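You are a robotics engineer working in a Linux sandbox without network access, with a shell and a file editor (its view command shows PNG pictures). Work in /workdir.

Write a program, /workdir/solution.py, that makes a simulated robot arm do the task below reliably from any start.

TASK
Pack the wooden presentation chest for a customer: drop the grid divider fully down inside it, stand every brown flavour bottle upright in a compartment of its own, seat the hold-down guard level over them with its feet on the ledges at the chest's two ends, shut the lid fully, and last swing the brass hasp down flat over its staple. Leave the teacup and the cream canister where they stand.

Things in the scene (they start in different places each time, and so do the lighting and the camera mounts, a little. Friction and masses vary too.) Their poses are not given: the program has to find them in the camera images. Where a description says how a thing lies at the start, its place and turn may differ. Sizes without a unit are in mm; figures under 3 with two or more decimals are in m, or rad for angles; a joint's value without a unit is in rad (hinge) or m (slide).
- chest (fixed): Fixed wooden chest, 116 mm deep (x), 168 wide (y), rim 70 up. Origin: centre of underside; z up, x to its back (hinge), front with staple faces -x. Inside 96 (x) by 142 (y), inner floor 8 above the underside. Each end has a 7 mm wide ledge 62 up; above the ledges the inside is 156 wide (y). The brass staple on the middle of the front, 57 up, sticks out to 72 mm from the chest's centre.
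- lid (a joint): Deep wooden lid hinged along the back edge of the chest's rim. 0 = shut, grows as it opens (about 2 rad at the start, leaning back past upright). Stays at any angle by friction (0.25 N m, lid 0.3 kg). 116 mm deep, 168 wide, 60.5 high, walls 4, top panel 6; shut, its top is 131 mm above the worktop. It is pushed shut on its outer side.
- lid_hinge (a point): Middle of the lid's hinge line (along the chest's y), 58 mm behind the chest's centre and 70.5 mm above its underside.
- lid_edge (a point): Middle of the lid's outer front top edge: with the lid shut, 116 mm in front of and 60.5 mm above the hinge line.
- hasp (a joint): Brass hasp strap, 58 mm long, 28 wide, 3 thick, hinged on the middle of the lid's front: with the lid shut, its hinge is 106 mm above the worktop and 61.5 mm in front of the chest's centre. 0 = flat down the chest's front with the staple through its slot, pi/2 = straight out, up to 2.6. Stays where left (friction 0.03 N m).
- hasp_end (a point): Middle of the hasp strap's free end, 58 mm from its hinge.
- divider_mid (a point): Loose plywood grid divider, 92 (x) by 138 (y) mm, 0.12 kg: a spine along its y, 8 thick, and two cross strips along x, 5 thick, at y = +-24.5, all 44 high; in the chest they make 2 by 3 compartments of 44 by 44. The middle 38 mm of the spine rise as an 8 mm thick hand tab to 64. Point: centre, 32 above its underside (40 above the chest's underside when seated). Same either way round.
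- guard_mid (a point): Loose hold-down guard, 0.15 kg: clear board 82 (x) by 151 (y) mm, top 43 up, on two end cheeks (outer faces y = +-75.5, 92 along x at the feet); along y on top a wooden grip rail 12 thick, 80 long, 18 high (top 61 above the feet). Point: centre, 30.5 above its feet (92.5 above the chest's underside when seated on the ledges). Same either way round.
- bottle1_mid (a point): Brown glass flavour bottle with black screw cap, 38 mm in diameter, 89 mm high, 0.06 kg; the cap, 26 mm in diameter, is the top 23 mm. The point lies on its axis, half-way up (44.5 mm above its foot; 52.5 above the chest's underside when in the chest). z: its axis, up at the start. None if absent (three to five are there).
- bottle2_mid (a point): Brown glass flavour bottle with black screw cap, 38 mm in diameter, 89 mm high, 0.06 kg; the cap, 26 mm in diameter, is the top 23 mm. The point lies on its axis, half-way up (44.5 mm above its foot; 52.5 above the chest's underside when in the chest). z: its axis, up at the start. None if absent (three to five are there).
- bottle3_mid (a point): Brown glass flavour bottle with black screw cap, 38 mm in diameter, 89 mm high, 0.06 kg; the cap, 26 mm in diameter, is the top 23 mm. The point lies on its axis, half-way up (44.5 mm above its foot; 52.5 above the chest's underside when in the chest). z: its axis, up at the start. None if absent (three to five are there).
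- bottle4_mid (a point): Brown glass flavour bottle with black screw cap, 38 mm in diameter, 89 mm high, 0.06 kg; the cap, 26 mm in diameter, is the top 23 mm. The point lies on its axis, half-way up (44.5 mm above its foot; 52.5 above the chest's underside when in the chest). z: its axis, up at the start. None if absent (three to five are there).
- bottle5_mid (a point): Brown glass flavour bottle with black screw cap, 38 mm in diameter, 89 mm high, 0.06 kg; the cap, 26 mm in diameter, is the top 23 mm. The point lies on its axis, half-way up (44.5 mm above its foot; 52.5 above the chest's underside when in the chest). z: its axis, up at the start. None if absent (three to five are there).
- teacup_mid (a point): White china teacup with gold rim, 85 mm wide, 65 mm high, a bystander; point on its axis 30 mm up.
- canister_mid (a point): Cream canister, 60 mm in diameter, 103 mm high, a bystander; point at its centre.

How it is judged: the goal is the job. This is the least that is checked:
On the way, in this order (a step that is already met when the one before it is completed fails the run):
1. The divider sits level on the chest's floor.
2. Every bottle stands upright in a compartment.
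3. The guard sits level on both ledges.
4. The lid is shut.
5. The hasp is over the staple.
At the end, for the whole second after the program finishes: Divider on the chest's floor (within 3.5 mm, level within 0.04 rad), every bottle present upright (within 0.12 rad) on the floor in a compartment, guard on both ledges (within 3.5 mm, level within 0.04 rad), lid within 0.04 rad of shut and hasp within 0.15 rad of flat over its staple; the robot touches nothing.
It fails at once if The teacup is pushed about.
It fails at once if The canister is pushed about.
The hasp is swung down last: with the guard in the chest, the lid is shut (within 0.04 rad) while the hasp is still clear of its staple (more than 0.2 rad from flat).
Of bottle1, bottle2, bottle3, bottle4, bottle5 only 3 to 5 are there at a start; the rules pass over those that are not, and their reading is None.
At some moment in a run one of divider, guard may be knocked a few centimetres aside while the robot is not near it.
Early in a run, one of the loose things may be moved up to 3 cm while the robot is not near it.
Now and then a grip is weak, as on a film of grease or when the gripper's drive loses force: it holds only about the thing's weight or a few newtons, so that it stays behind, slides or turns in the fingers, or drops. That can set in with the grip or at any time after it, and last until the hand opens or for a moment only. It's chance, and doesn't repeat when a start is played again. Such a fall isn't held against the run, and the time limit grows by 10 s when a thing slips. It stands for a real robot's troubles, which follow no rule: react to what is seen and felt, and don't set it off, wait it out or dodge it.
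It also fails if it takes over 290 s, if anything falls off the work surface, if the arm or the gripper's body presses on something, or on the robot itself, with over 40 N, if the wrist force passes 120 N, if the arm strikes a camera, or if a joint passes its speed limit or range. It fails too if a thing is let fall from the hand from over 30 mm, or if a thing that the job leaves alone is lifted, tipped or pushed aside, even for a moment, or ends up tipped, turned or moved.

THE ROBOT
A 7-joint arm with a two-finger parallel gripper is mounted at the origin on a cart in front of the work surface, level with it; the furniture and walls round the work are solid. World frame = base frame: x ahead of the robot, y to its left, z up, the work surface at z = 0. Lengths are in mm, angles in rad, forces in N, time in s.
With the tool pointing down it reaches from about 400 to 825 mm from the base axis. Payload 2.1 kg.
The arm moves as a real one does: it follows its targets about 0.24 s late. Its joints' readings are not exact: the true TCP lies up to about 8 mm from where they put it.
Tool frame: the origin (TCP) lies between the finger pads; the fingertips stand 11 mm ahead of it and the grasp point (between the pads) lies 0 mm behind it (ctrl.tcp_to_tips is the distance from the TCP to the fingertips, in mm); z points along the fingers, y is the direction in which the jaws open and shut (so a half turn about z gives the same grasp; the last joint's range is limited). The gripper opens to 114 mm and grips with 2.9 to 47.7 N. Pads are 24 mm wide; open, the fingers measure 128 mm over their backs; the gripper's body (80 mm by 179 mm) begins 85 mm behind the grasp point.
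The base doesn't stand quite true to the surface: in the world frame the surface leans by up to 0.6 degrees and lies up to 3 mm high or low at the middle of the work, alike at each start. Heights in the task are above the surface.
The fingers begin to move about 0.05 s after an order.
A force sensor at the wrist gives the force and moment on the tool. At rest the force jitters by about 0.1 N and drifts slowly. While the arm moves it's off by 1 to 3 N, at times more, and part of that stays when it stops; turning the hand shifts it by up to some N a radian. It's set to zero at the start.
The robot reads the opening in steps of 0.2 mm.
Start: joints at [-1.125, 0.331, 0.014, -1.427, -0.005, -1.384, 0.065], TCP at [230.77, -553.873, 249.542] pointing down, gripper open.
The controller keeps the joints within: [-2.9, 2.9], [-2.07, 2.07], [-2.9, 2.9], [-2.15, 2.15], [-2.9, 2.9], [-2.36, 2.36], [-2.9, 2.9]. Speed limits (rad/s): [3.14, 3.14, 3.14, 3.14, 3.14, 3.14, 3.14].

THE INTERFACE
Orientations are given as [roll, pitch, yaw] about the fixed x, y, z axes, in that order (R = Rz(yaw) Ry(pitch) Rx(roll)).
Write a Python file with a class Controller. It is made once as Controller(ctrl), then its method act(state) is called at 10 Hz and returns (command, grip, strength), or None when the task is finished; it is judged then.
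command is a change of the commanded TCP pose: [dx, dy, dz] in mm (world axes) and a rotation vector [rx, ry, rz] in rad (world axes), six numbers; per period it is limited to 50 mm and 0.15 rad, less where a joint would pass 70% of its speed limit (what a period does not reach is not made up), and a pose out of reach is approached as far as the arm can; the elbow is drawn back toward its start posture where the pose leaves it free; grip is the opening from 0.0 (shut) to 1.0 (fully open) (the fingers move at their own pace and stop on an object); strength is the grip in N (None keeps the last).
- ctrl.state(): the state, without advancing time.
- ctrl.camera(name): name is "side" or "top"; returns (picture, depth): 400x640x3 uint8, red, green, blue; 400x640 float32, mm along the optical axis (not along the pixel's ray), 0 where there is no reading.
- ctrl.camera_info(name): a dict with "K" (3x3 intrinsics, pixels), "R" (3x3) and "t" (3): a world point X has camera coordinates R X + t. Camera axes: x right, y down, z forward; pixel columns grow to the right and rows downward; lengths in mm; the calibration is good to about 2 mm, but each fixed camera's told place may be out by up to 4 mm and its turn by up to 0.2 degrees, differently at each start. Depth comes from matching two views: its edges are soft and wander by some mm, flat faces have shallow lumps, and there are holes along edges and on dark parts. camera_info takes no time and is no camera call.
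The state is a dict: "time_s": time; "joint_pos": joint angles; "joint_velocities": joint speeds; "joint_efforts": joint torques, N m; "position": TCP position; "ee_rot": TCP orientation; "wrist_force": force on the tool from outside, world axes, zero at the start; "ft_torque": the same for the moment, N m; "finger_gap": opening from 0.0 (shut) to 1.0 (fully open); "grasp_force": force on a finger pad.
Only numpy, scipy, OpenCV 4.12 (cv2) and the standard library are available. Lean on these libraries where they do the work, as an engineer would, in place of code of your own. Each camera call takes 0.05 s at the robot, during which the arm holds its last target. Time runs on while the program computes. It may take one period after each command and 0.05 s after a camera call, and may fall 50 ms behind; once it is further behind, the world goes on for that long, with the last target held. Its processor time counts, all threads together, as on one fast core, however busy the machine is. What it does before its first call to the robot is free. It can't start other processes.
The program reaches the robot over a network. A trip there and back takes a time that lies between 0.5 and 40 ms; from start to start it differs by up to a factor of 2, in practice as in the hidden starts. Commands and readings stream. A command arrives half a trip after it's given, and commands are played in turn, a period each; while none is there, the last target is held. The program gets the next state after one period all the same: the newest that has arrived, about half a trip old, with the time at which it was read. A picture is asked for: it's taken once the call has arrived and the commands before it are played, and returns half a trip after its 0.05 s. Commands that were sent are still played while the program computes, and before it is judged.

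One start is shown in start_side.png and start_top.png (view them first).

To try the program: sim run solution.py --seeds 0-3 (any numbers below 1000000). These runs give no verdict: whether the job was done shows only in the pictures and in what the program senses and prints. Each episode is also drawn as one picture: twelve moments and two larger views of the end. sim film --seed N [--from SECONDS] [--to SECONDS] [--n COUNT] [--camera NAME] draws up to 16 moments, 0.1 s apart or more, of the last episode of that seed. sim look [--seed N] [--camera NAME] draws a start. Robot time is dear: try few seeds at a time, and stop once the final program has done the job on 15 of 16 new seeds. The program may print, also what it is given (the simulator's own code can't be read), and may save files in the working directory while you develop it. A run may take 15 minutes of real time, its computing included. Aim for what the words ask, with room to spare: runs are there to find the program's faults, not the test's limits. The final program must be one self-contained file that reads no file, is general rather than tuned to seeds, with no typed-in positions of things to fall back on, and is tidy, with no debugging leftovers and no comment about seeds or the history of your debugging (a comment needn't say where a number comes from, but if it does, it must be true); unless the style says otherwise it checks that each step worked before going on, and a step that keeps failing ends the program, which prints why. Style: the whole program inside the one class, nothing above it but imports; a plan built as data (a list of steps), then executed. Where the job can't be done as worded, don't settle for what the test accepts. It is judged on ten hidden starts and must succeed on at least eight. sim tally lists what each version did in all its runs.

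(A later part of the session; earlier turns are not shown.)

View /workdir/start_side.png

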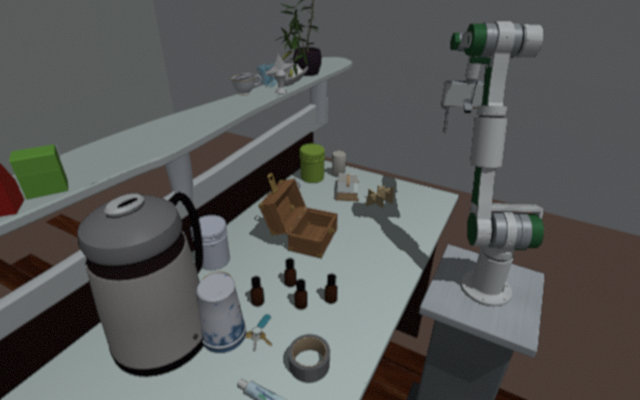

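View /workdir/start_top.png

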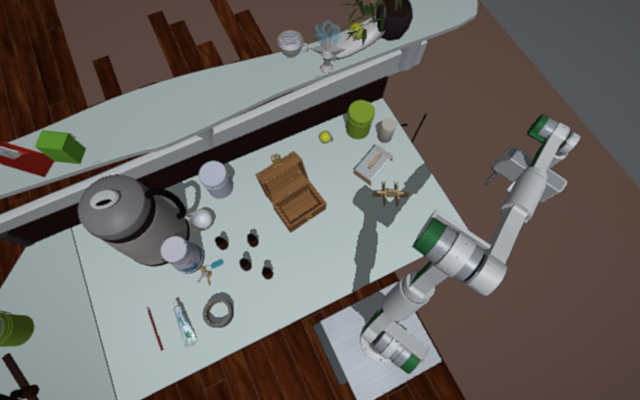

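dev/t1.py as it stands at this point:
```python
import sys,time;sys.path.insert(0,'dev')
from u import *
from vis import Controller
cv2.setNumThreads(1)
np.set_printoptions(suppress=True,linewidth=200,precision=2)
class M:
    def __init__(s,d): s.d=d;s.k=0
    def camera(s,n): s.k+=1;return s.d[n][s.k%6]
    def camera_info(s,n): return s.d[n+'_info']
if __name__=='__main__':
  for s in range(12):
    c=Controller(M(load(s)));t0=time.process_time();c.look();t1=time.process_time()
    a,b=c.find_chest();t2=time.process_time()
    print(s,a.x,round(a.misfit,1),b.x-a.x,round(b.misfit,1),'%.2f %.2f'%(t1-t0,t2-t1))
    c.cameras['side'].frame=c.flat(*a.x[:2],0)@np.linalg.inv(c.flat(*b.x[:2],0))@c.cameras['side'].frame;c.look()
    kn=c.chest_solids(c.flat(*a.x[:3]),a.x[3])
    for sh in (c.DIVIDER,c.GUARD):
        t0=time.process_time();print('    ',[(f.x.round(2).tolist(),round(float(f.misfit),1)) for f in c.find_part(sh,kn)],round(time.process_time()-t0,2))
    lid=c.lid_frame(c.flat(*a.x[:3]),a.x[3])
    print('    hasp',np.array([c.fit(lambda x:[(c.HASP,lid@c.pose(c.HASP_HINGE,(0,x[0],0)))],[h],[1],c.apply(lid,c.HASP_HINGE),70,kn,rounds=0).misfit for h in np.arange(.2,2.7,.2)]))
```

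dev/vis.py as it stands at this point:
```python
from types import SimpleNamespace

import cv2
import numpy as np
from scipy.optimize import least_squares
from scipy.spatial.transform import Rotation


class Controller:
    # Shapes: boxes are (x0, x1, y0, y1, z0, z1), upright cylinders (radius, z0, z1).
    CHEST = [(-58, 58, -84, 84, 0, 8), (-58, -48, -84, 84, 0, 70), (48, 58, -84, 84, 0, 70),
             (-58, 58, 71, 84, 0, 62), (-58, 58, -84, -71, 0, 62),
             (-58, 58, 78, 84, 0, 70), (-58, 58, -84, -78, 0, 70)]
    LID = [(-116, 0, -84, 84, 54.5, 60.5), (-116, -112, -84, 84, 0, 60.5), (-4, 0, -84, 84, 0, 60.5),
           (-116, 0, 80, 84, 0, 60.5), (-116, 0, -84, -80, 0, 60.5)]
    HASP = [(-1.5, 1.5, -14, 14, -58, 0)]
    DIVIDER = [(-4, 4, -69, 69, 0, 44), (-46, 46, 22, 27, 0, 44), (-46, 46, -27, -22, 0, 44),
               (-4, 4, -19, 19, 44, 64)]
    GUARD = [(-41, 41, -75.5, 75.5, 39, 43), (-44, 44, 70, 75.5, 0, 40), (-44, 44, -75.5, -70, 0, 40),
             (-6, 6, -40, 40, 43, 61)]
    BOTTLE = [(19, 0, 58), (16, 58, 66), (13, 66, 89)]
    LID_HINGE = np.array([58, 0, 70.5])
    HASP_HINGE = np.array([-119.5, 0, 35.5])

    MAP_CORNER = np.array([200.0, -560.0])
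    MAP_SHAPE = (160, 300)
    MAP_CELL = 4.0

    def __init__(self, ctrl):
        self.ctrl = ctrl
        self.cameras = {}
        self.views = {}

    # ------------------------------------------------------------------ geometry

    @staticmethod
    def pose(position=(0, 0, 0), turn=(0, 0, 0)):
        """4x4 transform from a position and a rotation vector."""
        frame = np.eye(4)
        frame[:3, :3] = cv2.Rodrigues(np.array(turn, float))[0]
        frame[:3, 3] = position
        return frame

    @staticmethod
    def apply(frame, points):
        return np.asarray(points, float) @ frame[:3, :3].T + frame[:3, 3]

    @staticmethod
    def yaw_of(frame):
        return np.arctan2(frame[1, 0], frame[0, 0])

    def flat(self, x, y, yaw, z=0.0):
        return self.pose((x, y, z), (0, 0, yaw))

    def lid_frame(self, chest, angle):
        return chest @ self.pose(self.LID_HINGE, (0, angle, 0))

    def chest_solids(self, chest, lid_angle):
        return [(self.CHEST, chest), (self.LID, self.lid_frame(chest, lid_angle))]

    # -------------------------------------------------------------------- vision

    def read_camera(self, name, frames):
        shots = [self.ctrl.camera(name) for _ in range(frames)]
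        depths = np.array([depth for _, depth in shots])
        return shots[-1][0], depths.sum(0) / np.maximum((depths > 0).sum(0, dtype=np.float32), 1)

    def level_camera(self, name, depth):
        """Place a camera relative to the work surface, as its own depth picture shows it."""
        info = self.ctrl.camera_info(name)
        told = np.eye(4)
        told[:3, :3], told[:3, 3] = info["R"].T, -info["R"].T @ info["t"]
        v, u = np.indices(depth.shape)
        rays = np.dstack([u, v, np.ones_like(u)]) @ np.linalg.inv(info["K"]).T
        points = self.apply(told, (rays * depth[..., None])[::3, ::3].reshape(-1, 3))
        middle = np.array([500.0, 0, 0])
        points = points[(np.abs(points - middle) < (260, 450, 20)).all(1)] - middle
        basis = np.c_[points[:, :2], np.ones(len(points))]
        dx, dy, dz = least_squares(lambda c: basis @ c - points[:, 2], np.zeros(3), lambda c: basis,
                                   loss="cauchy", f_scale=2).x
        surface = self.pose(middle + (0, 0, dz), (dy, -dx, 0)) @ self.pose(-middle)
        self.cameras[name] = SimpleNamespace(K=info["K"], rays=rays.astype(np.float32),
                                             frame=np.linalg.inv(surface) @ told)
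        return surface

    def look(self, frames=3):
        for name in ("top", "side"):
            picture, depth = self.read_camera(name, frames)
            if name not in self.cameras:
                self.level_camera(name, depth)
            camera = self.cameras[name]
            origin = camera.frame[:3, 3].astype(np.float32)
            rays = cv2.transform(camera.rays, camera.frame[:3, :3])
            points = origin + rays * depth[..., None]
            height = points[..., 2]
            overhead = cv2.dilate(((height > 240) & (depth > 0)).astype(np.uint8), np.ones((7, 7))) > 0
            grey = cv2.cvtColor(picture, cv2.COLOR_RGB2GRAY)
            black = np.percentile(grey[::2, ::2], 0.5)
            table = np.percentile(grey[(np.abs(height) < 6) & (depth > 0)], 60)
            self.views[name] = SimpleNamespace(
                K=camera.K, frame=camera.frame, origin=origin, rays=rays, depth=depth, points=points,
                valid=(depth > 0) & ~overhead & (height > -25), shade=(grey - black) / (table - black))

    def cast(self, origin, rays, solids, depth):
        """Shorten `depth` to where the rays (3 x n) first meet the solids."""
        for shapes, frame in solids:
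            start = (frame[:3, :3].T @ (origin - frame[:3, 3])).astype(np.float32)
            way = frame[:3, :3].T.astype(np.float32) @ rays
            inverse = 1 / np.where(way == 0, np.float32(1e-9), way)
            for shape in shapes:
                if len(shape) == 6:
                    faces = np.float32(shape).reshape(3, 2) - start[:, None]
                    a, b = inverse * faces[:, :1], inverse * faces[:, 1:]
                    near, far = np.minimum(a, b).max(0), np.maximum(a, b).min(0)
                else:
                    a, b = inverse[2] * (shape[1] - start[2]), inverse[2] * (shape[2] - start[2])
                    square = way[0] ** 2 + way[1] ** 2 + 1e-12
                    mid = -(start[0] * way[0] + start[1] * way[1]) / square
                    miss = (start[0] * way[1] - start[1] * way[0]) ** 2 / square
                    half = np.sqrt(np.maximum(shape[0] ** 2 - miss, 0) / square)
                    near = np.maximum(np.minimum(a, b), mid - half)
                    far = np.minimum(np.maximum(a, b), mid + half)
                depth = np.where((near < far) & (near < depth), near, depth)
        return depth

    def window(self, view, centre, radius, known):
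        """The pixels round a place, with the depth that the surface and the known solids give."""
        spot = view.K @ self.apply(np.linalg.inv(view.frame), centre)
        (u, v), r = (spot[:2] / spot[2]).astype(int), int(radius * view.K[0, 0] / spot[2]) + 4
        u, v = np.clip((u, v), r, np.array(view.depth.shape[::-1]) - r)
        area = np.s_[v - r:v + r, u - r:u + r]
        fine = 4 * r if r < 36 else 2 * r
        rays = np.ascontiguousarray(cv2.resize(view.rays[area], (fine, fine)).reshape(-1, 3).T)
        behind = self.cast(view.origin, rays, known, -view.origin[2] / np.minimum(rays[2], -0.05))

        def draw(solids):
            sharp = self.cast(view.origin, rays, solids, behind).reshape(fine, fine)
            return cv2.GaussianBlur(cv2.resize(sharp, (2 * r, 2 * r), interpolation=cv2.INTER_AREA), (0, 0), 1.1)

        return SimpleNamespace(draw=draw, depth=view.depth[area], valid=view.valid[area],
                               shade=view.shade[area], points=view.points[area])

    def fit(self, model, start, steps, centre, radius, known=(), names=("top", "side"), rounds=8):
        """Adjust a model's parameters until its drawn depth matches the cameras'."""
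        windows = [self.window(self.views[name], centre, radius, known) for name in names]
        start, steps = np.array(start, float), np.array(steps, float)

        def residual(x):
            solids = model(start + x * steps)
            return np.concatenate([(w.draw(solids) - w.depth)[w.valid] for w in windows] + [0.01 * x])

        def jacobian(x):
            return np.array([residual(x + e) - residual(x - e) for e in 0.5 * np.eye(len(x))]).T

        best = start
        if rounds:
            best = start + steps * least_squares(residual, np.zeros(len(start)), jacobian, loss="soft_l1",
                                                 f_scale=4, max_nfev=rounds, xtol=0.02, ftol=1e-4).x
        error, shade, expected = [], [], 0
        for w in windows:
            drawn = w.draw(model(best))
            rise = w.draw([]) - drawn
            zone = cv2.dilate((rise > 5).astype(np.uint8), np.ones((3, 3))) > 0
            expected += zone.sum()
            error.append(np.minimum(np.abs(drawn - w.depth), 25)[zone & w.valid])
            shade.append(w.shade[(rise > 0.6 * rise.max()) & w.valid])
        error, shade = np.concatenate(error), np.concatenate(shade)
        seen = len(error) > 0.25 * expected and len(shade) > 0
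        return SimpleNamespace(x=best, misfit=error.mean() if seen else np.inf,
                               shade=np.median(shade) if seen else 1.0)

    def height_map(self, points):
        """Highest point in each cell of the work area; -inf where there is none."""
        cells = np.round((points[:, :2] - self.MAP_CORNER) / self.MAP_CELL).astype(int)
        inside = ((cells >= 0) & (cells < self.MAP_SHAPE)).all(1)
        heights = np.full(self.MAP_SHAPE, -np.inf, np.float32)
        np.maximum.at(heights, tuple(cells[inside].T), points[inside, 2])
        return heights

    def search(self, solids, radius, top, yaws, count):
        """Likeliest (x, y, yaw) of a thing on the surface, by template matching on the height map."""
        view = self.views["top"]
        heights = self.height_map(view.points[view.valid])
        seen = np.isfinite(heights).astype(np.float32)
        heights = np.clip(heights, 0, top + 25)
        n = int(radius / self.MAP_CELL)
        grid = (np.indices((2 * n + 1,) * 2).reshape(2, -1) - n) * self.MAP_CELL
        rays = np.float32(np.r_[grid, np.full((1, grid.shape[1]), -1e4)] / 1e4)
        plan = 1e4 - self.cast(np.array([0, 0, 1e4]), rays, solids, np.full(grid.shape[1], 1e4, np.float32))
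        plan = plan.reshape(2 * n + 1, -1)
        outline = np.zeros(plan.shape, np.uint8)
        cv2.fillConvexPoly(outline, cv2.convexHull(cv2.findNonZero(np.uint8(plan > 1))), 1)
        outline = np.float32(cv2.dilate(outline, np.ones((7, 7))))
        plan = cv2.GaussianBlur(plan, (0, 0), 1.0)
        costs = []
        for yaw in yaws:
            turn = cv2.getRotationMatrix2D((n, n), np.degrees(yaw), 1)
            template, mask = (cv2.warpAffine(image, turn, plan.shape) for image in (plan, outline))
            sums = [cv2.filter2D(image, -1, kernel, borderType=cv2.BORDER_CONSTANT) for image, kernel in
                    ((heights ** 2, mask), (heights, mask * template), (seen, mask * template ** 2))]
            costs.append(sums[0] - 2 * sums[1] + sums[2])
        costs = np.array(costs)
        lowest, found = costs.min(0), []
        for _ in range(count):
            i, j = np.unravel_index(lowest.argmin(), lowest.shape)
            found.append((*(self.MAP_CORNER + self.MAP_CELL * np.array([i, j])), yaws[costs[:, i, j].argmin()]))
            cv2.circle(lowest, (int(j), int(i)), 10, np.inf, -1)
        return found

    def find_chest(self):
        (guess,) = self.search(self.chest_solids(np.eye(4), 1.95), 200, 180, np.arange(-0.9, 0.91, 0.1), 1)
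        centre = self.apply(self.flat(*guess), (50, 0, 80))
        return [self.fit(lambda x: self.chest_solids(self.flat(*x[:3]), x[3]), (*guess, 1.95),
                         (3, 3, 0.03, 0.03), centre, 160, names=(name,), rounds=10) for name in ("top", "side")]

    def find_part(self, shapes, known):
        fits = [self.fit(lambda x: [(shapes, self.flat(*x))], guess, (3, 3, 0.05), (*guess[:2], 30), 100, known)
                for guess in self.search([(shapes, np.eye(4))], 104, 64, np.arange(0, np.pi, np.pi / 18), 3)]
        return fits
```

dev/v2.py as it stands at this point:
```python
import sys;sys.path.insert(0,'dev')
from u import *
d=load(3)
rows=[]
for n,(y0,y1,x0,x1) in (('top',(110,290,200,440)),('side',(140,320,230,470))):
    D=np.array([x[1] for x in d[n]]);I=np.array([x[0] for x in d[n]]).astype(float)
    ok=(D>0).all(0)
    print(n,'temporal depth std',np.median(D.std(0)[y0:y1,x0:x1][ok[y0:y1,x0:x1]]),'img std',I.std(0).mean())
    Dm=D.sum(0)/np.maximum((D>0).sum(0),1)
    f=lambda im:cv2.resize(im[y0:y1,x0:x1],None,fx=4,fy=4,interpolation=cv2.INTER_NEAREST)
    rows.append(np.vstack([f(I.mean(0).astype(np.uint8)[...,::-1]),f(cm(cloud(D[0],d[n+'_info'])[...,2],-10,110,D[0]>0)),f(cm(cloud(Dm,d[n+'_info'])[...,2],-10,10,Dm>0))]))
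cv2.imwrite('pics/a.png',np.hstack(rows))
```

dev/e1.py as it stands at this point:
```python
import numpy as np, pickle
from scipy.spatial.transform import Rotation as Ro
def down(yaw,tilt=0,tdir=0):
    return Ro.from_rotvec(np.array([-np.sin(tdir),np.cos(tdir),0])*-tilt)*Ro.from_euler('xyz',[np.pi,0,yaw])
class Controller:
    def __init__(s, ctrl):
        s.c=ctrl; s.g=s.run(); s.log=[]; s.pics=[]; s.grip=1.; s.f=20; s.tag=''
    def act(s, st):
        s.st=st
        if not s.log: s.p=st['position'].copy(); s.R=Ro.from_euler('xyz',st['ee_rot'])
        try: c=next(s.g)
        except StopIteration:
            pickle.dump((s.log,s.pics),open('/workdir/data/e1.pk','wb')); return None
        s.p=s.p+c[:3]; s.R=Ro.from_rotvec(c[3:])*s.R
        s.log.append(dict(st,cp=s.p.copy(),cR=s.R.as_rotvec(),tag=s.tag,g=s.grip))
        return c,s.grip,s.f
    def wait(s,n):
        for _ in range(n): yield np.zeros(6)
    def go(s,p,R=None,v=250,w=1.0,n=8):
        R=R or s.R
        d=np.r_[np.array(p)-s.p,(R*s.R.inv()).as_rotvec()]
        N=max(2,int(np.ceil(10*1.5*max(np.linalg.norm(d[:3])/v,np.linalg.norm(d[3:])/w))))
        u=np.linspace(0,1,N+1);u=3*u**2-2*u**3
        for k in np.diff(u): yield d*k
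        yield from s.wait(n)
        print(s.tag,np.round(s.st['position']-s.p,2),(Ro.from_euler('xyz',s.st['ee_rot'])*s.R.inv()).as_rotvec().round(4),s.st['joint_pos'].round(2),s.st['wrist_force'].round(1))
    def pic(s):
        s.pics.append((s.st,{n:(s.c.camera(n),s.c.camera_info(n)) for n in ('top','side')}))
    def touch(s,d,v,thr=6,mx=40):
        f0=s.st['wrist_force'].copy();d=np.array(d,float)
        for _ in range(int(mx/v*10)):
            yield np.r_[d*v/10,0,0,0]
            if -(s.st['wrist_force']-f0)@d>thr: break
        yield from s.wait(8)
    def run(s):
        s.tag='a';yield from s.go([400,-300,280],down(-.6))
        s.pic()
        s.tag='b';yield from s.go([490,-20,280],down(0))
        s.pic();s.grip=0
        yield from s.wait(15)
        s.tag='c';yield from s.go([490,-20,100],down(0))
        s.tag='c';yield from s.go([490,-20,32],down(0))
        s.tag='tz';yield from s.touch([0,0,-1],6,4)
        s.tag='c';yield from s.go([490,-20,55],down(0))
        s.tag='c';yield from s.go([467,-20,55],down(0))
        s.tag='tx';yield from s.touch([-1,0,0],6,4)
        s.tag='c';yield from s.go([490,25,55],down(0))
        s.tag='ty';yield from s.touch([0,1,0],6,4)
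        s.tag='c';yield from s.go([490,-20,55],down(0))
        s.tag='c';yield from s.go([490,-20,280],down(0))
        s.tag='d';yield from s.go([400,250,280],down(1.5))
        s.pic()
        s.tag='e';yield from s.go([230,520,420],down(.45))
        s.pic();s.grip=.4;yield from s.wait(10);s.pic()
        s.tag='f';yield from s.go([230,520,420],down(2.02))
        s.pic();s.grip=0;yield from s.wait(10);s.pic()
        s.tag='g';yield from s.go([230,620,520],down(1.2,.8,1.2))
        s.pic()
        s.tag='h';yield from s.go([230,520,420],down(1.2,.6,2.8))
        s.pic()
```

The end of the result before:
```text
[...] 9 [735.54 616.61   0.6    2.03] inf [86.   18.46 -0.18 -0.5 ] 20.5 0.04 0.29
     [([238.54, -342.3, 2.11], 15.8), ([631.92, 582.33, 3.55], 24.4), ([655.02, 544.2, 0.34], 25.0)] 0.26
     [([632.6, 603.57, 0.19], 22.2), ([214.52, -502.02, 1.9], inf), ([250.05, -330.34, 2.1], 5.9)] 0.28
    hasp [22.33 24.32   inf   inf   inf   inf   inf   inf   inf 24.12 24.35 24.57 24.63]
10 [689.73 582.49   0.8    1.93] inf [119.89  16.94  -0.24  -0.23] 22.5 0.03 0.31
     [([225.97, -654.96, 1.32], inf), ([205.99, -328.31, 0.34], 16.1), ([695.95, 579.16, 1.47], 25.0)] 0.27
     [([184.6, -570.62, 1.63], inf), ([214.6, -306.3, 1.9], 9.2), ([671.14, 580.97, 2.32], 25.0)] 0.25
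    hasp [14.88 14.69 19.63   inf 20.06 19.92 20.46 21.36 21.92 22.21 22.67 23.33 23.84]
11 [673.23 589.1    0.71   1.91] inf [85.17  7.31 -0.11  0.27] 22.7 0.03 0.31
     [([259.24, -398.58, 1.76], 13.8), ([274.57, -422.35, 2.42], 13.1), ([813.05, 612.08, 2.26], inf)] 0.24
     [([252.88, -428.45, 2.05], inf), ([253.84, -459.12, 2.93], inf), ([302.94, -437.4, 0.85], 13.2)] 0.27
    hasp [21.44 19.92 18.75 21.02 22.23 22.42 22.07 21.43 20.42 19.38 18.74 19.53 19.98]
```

```bash
cd /workdir; sed -i 's/costs.append(sums\[0\] - 2 \* sums\[1\] + sums\[2\])/costs.append(sums[0] - 2 * sums[1] + 0.2 * sums[2])/' dev/vis.py; OMP_NUM_THREADS=1 OPENBLAS_NUM_THREADS=1 python3 dev/t1.py
```

```text
0 [529.92 -26.8   -0.21   1.96] 5.0 [-0.37 -0.81  0.01 -0.01] 5.7 0.04 0.19
     [([368.44, 598.41, 1.54], 14.1), ([405.45, 596.58, 1.58], 14.5), ([337.3, 603.0, 1.49], 14.0)] 0.29
     [([646.81, -215.73, 1.46], 5.5), ([646.54, -216.16, 1.46], 5.3), ([646.69, -215.74, 1.47], 5.6)] 0.27
    hasp [12.86 15.61 17.19 17.88 17.95 17.02 15.65 14.39 13.38 14.29 14.96 15.1  15.89]
1 [521.64   4.37   0.19   1.88] 4.7 [ 3.81 -8.39  0.   -0.  ] 6.8 0.03 0.21
     [([362.18, 600.57, 1.57], 13.6), ([403.17, 597.77, 1.51], 14.4), ([327.99, 608.69, 1.44], 14.2)] 0.27
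     [([454.61, -241.07, 2.84], 4.2), ([454.44, -241.41, 2.84], 4.3), ([454.19, -241.45, 2.84], 4.4)] 0.26
    hasp [10.93 12.83 13.23 13.79 16.13 15.58 14.04 12.66 14.1  16.03 17.02 17.62 17.98]
2 [456.71 -43.69  -0.18   1.93] 4.6 [ 5.85  1.68  0.   -0.02] 6.3 0.04 0.20
     [([366.16, 597.88, 1.57], 14.4), ([465.11, -327.82, 1.39], 4.7), ([333.37, 604.64, 1.46], 14.1)] 0.27
     [([583.72, -244.84, 0.61], 6.0), ([583.6, -244.48, 0.62], 6.1), ([583.4, -243.65, 0.61], 6.2)] 0.25
    hasp [12.21 13.48 16.27 16.89 17.1  16.17 15.57 15.54 15.71 17.02 17.89 18.62 18.29]
3 [490.57 -21.42   0.03   1.9 ] 4.9 [ 0.83 -0.14  0.01 -0.05] 6.7 0.02 0.21
     [([368.23, 593.27, 1.55], 13.7), ([336.46, 594.43, 1.58], 14.3), ([405.11, 591.22, 1.54], 14.1)] 0.27
     [([456.79, -412.04, 1.12], 4.3), ([456.72, -412.09, 1.12], 4.5), ([456.47, -411.93, 1.12], 4.2)] 0.25
    hasp [11.56 12.76 13.76 15.62 15.96 14.44 13.22 15.71 17.56 18.32 18.88 18.94 18.74]
4 [492.56  33.78  -0.18   1.95] 4.6 [ 5.95 -0.78  0.   -0.04] 6.6 0.03 0.21
     [([364.9, 595.22, 1.54], 13.7), ([410.03, -189.91, 2.75], 4.5), ([401.91, 593.96, 1.54], 14.3)] 0.28
     [([574.73, -396.07, 1.38], 6.2), ([574.55, -396.17, 1.36], 6.2), ([574.93, -396.06, 1.37], 6.1)] 0.25
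    hasp [11.92 13.93 17.04 17.72 17.54 15.29 15.97 16.09 17.07 18.03 18.32 18.46 17.96]
5 [459.57  19.51  -0.09   1.85] 4.9 [ 0.92 -0.08 -0.01  0.02] 6.0 0.03 0.24
     [([369.23, 595.39, 1.55], 13.9), ([332.54, 602.41, 1.42], 14.2), ([407.96, 594.45, 1.57], 14.3)] 0.27
     [([564.95, -195.45, 2.53], 4.5), ([564.61, -195.97, 2.52], 4.2), ([565.33, -194.79, 2.52], 4.5)] 0.27
    hasp [13.1  13.32 14.3  16.19 17.21 15.74 13.88 13.46 15.17 16.36 17.17 17.56 17.93]
6 [511.9  -15.19  -0.05   1.97] 4.3 [ 0.78 -0.21 -0.01 -0.02] 6.0 0.03 0.20
     [([369.09, 595.52, 1.59], 13.8), ([333.18, 586.99, 1.74], 14.3), ([400.13, 599.1, 1.66], 14.6)] 0.28
     [([325.07, -317.15, 1.62], 11.1), ([317.27, -354.74, -0.16], 12.9), ([381.94, -321.78, 1.48], 14.9)] 0.29
    hasp [12.72 14.33 16.64 17.53 18.17 16.49 14.71 14.02 15.   15.96 16.63 17.49 17.63]
7 [549.11  31.62  -0.12   1.9 ] 5.2 [-2.07  0.35  0.01 -0.02] 5.0 0.03 0.22
     [([364.67, 598.15, 1.58], 13.7), ([327.84, 600.84, 1.41], 13.8), ([398.07, 597.02, 1.61], 14.1)] 0.28
     [([438.55, -206.11, 0.9], 4.4), ([438.09, -205.8, 0.9], 4.4), ([438.12, -205.82, 0.9], 4.4)] 0.26
    hasp [12.11 12.99 15.92 16.65 18.04 16.39 15.06 14.74 14.82 16.41 17.34 17.93 18.57]
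8 [440.3   -3.93   0.13   1.94] 4.5 [ 1.12 -6.59 -0.    0.01] 6.0 0.03 0.22
     [([368.92, 595.49, 1.55], 13.2), ([456.96, -277.86, 2.83], 4.7), ([403.22, 595.8, 1.56], 13.9)] 0.27
     [([317.14, -346.39, -0.03], 4.6), ([317.8, -343.54, 0.16], 8.3), ([348.13, -303.74, 1.72], 15.4)] 0.27
    hasp [12.76 13.39 13.41 13.87 16.35 15.3  13.57 13.1  15.32 16.45 17.24 17.11 17.05]
9 [496.53  23.74   0.1    1.95] 5.1 [ 2.57 -4.48  0.02 -0.03] 5.6 0.03 0.20
     [([372.31, 600.93, 1.56], 14.0), ([409.26, 603.79, 1.67], 14.4), ([340.68, 591.97, 1.78], 14.4)] 0.29
     [([330.55, -307.67, 2.02], 4.5), ([366.99, -289.44, 2.01], 11.0), ([364.88, -328.91, 0.21], 13.7)] 0.28
    hasp [11.47 13.36 14.26 14.78 16.8  16.78 16.76 15.9  13.35 13.29 14.21 15.24 15.58]
10 [497.26 -37.94  -0.15   1.93] 4.9 [ 1.74  1.97 -0.   -0.01] 5.5 0.03 0.21
     [([366.66, 596.85, 1.55], 13.4), ([593.49, -309.3, 2.09], 5.5), ([406.79, 595.36, 1.5], 13.9)] 0.27
     [([337.72, -297.37, 1.79], 4.8), ([334.97, -298.13, 1.76], 5.3), ([337.57, -297.3, 1.79], 4.8)] 0.26
    hasp [13.6  14.12 16.48 16.31 15.35 15.29 16.49 18.1  18.87 18.93 19.09 19.22 19.21]
11 [426.77  55.28  -0.2    1.88] 4.4 [11.04  4.75  0.01 -0.01] 4.7 0.03 0.23
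     [([358.54, 593.54, 1.55], 13.8), ([397.91, 592.62, 1.54], 14.1), ([325.98, 600.35, 1.42], 14.3)] 0.29
     [([540.69, -334.41, 1.31], 5.3), ([540.71, -334.26, 1.31], 5.5), ([540.57, -334.63, 1.32], 5.4)] 0.25
    hasp [12.08 12.91 13.   15.08 16.52 16.84 15.68 13.79 11.66 12.32 13.85 14.72 15.42]
```

```bash
cd /workdir; cat > dev/t2.py <<'E'
from t1 import *
ims=[]
for s in (0,1,3,5,6,7,9,10):
    c=Controller(M(load(s)));c.look()
    v=c.views['top'];H=c.height_map(v.points[v.valid])[:150,:150]
    ims.append(cv2.resize(cm(np.nan_to_num(H,neginf=0),-5,70,np.isfinite(H)),None,fx=3,fy=3,interpolation=0))
cv2.imwrite('pics/a.png',np.vstack([np.hstack(ims[:4]),np.hstack(ims[4:])]))
E
python3 dev/t2.py
python3 - <<'E'
s=open('/workdir/dev/e1.py').read()
s=s[:s.index('    def run(s):')].replace('e1.pk','e2.pk')+'''    def run(s):
        s.grip=0
        s.tag='a';yield from s.go([400,-150,280],down(0),n=12)
        s.p=s.st['position'].copy(); s.R=Ro.from_euler('xyz',s.st['ee_rot'])
        for p in ([400,0,160],[400,0,90],[385,0,90],[370,0,90],[355,0,90],[340,0,90],[400,0,160]):
            s.tag=str(p);yield from s.go(p,down(0),v=100,n=12)
'''
open('/workdir/dev/e2.py','w').write(s)
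E
sim run dev/e2.py --seeds 7
```

View /workdir/pics/a.png

```text
seed 7: ran (20.3 s)
  peaks (forces smoothed over 0.04 s; joint_speed as a share of its limit): {'wrist_N': 0.6, 'joint_speed': 0.31}
  printed:
    a [-2.24 -1.25  4.47] [-0.0009 -0.0051 -0.0028] [-0.4  -0.06  0.12 -1.8   0.01 -1.4  -0.28] [-1.5  0.6 -0.2]
    [400, 0, 160] [-0.12 -0.04 -0.06] [-0.0001  0.0002 -0.0001] [ 0.08 -0.02  0.01 -2.04  0.   -1.11  0.09] [-1.3  0.9 -0. ]
    [400, 0, 90] [-0.8  -0.09 -0.48] [-0.0002  0.0013 -0.    ] [ 0.17  0.09 -0.08 -2.12  0.01 -0.93  0.08] [-1.7  0.5  0.3]
    [385, 0, 90] [ 0.01 -0.03  0.02] [-0.     -0.     -0.0001] [ 0.27  0.07 -0.17 -2.14  0.02 -0.93  0.08] [-0.9  0.7 -0.2]
    [370, 0, 90] [ 0.04 -0.02  0.07] [-0.     -0.0002 -0.0001] [ 0.47  0.07 -0.38 -2.15  0.03 -0.93  0.08] [-1.4  0.9  0.1]
    [355, 0, 90] [-0.01 -0.02  0.01] [-0.     -0.     -0.0001] [ 0.74  0.08 -0.63 -2.15  0.06 -0.93  0.07] [-1.4  0.5 -0.3]
    [340, 0, 90] [-0.08 -0.05 -0.03] [-0.0001  0.0001 -0.0001] [ 1.08  0.13 -0.96 -2.15  0.13 -0.92  0.05] [-1.8  0.5  0. ]
    [400, 0, 160] [0.3  0.04 0.23] [ 0.     -0.0005  0.    ] [ 0.89  0.14 -0.82 -1.94  0.11 -1.11  0.02] [-1.5  0.3 -0.4]
seed 7 drawn, picture: /workdir/pics/film_15_7.png
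1 run
```

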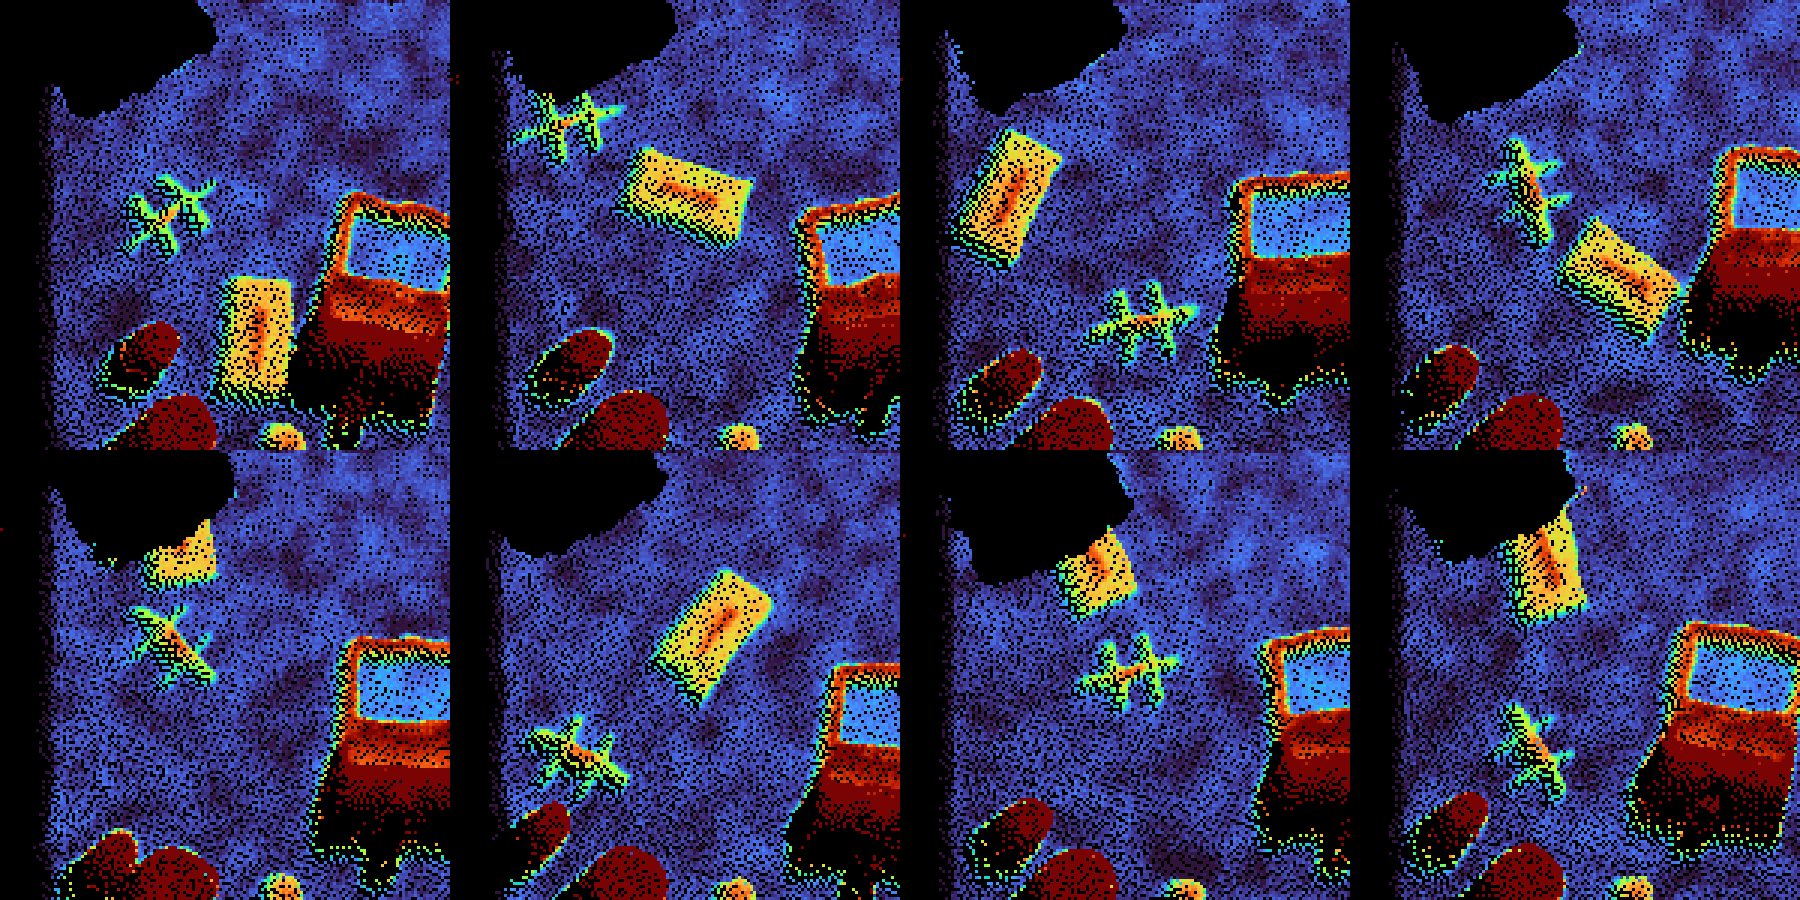

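```bash
cd /workdir; python3 - <<'E'
s=open('dev/vis.py').read()
s=s.replace('''        heights = np.clip(heights, 0, top + 25)
''','''        heights = cv2.GaussianBlur(np.clip(heights, 0, top + 25), (0, 0), 2)
        seen = cv2.GaussianBlur(seen, (0, 0), 2)
        heights = heights / np.maximum(seen, 0.05)
''').replace("plan = cv2.GaussianBlur(plan, (0, 0), 1.0)","plan = cv2.GaussianBlur(plan, (0, 0), 2.2)").replace("((heights ** 2, mask), (heights, mask * template), (seen,","((seen * heights ** 2, mask), (seen * heights, mask * template), (seen,").replace("0.2 * sums[2]","0.4 * sums[2]")
open('dev/vis.py','w').write(s)
E
OMP_NUM_THREADS=1 OPENBLAS_NUM_THREADS=1 python3 dev/t1.py | grep -v hasp
```

```text
0 [529.87 -26.85  -0.21   1.96] 5.0 [-0.35 -0.55  0.01 -0.01] 5.6 0.05 0.22
     [([368.29, 598.75, 1.55], 14.3), ([405.9, 595.68, 1.57], 14.5), ([337.16, 603.95, 1.47], 14.0)] 0.29
     [([646.82, -215.78, 1.47], 5.4), ([646.44, -216.08, 1.46], 5.2), ([646.68, -215.7, 1.47], 5.5)] 0.26
1 [521.64   4.29   0.19   1.88] 4.7 [ 3.15 -7.94  0.01  0.  ] 6.8 0.03 0.22
     [([362.17, 600.52, 1.57], 13.6), ([329.64, 604.58, 1.53], 14.2), ([399.83, 599.54, 1.54], 14.3)] 0.28
     [([454.85, -241.3, 2.84], 4.2), ([454.78, -241.14, 2.84], 4.4), ([454.73, -241.27, 2.84], 4.3)] 0.25
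2 [456.87 -43.6   -0.18   1.92] 4.7 [ 5.75  1.78  0.   -0.02] 6.4 0.04 0.21
     [([361.35, 598.83, 1.54], 14.1), ([396.97, 599.81, 1.62], 14.9), ([331.6, 603.67, 1.48], 14.1)] 0.3
     [([583.61, -244.57, 0.61], 6.0), ([583.44, -244.32, 0.61], 6.0), ([583.32, -243.94, 0.62], 6.1)] 0.27
3 [490.57 -21.42   0.03   1.9 ] 4.9 [ 0.83 -0.14  0.01 -0.05] 6.7 0.03 0.22
     [([365.02, 594.01, 1.55], 13.7), ([333.1, 599.05, 1.48], 14.4), ([398.65, 592.9, 1.57], 14.1)] 0.29
     [([456.79, -412.04, 1.12], 4.3), ([456.72, -412.09, 1.12], 4.5), ([456.47, -411.93, 1.12], 4.2)] 0.26
4 [492.56  33.78  -0.18   1.95] 4.6 [ 5.95 -0.78  0.   -0.04] 6.6 0.03 0.23
     [([365.2, 595.8, 1.54], 13.8), ([331.28, 601.09, 1.47], 13.8), ([400.73, 600.77, 1.7], 14.5)] 0.28
     [([574.79, -396.15, 1.37], 6.1), ([574.57, -396.2, 1.36], 6.2), ([574.93, -396.15, 1.37], 6.1)] 0.26
5 [459.57  19.51  -0.09   1.85] 4.9 [ 0.92 -0.08 -0.01  0.02] 6.0 0.03 0.24
     [([365.24, 596.5, 1.55], 14.0), ([329.44, 603.57, 1.4], 14.4), ([398.09, 600.83, 1.71], 14.5)] 0.28
     [([564.95, -195.44, 2.52], 4.5), ([564.22, -196.87, 2.52], 4.8), ([564.7, -195.74, 2.52], 4.3)] 0.27
6 [511.9  -15.19  -0.05   1.97] 4.3 [ 0.78 -0.21 -0.01 -0.02] 6.0 0.03 0.20
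     [([368.1, 596.49, 1.58], 13.8), ([334.43, 600.72, 1.48], 14.4), ([403.14, 595.3, 1.56], 14.5)] 0.3
     [([328.37, -356.7, 0.03], 12.7), ([295.58, -320.44, 1.68], 4.1), ([486.69, -3.35, 3.07], 14.4)] 0.28
7 [549.11  31.62  -0.12   1.9 ] 5.2 [-2.07  0.35  0.01 -0.02] 5.0 0.03 0.22
     [([364.67, 598.15, 1.58], 13.7), ([327.84, 600.84, 1.41], 13.8), ([397.8, 600.99, 1.72], 14.2)] 0.28
     [([438.55, -206.11, 0.9], 4.4), ([438.12, -205.82, 0.9], 4.4), ([438.09, -205.8, 0.9], 4.4)] 0.27
8 [440.3   -3.93   0.13   1.94] 4.5 [ 1.12 -6.59 -0.    0.01] 6.0 0.03 0.23
     [([370.0, 595.46, 1.54], 13.2), ([337.44, 600.25, 1.47], 14.3), ([401.83, 599.28, 1.65], 14.1)] 0.27
     [([317.14, -346.39, -0.03], 4.6), ([289.3, -315.58, 1.72], 12.6), ([410.84, 12.48, 3.0], 16.0)] 0.27
9 [496.49  23.56   0.1    1.96] 5.2 [ 2.43 -4.41  0.02 -0.03] 5.6 0.03 0.21
     [([369.46, 602.37, 1.57], 14.0), ([404.52, 605.23, 1.69], 14.4), ([335.27, 605.14, 1.49], 14.2)] 0.29
     [([331.49, -306.9, 2.02], 4.3), ([353.49, -295.69, 1.94], 9.4), ([469.77, 33.01, 0.09], 13.9)] 0.28
10 [497.26 -37.94  -0.15   1.93] 4.9 [ 1.74  1.97 -0.   -0.01] 5.5 0.04 0.21
     [([366.66, 596.85, 1.55], 13.4), ([403.47, 596.21, 1.53], 14.0), ([333.9, 602.96, 1.48], 14.0)] 0.28
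     [([337.78, -297.32, 1.79], 4.9), ([337.57, -297.3, 1.79], 4.8), ([336.65, -296.92, 1.77], 5.0)] 0.26
11 [426.77  55.28  -0.2    1.88] 4.4 [11.04  4.75  0.01 -0.01] 4.7 0.03 0.24
     [([359.98, 593.69, 1.56], 13.9), ([397.29, 592.3, 1.53], 14.1), ([326.09, 597.87, 1.48], 14.3)] 0.29
     [([540.69, -334.41, 1.31], 5.3), ([540.73, -334.06, 1.32], 5.4), ([400.77, 72.59, 2.86], 14.7)] 0.28
```

```bash
cd /workdir; cat > dev/t3.py <<'E'
from t1 import *
ims=[]
for s in range(12):
    d=load(s);c=Controller(M(d));c.look()
    v=c.views['top'];im=d['top'][0][0].astype(np.float32);h=v.points[...,2]
    black=np.percentile(im[::2,::2].reshape(-1,3),.5,axis=0);tab=np.percentile(im[(abs(h)<6)&v.valid],60,axis=0)
    n=(im-black)/(tab-black);r,g,b=n.transpose(2,0,1)
    raised=(h>12)&v.valid
    wood=(r-b>0.05+0.15*b)&(r>1.04*g)&raised
    dark=(n.mean(2)<0.16)&((h>12)|(v.depth==0))
    o=(np.clip(n,0,1)*160).astype(np.uint8);o[wood]=(255,128,0);o[dark]=(0,0,255)
    ims.append(cv2.resize(o[80:340,120:480],None,fx=1.5,fy=1.5,interpolation=0))
cv2.imwrite('pics/a.png',np.vstack([np.hstack(ims[i*3:i*3+3]) for i in range(4)])[...,::-1])
E
python3 dev/t3.py
```

View /workdir/pics/a.png

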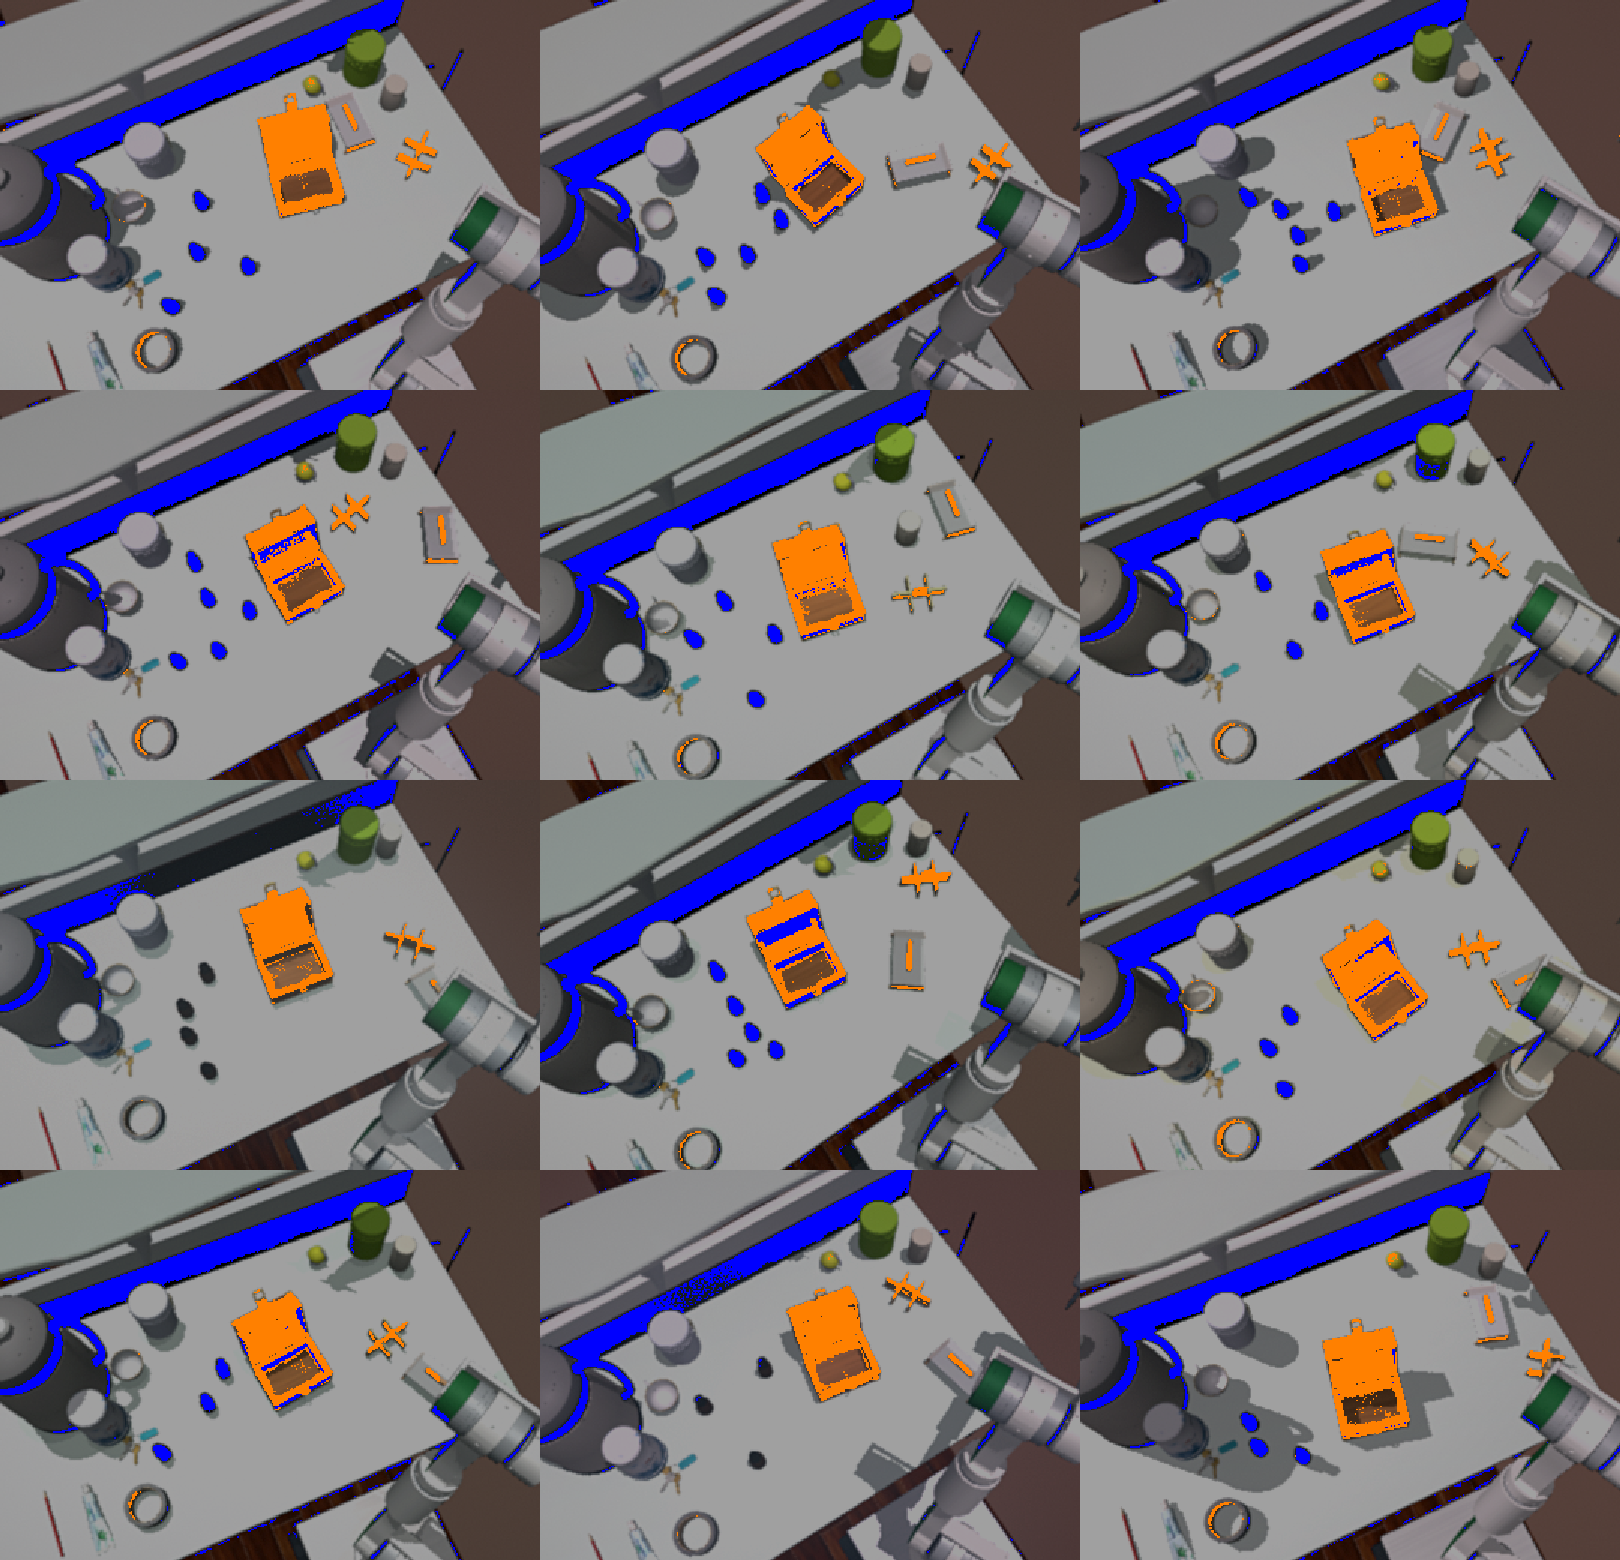

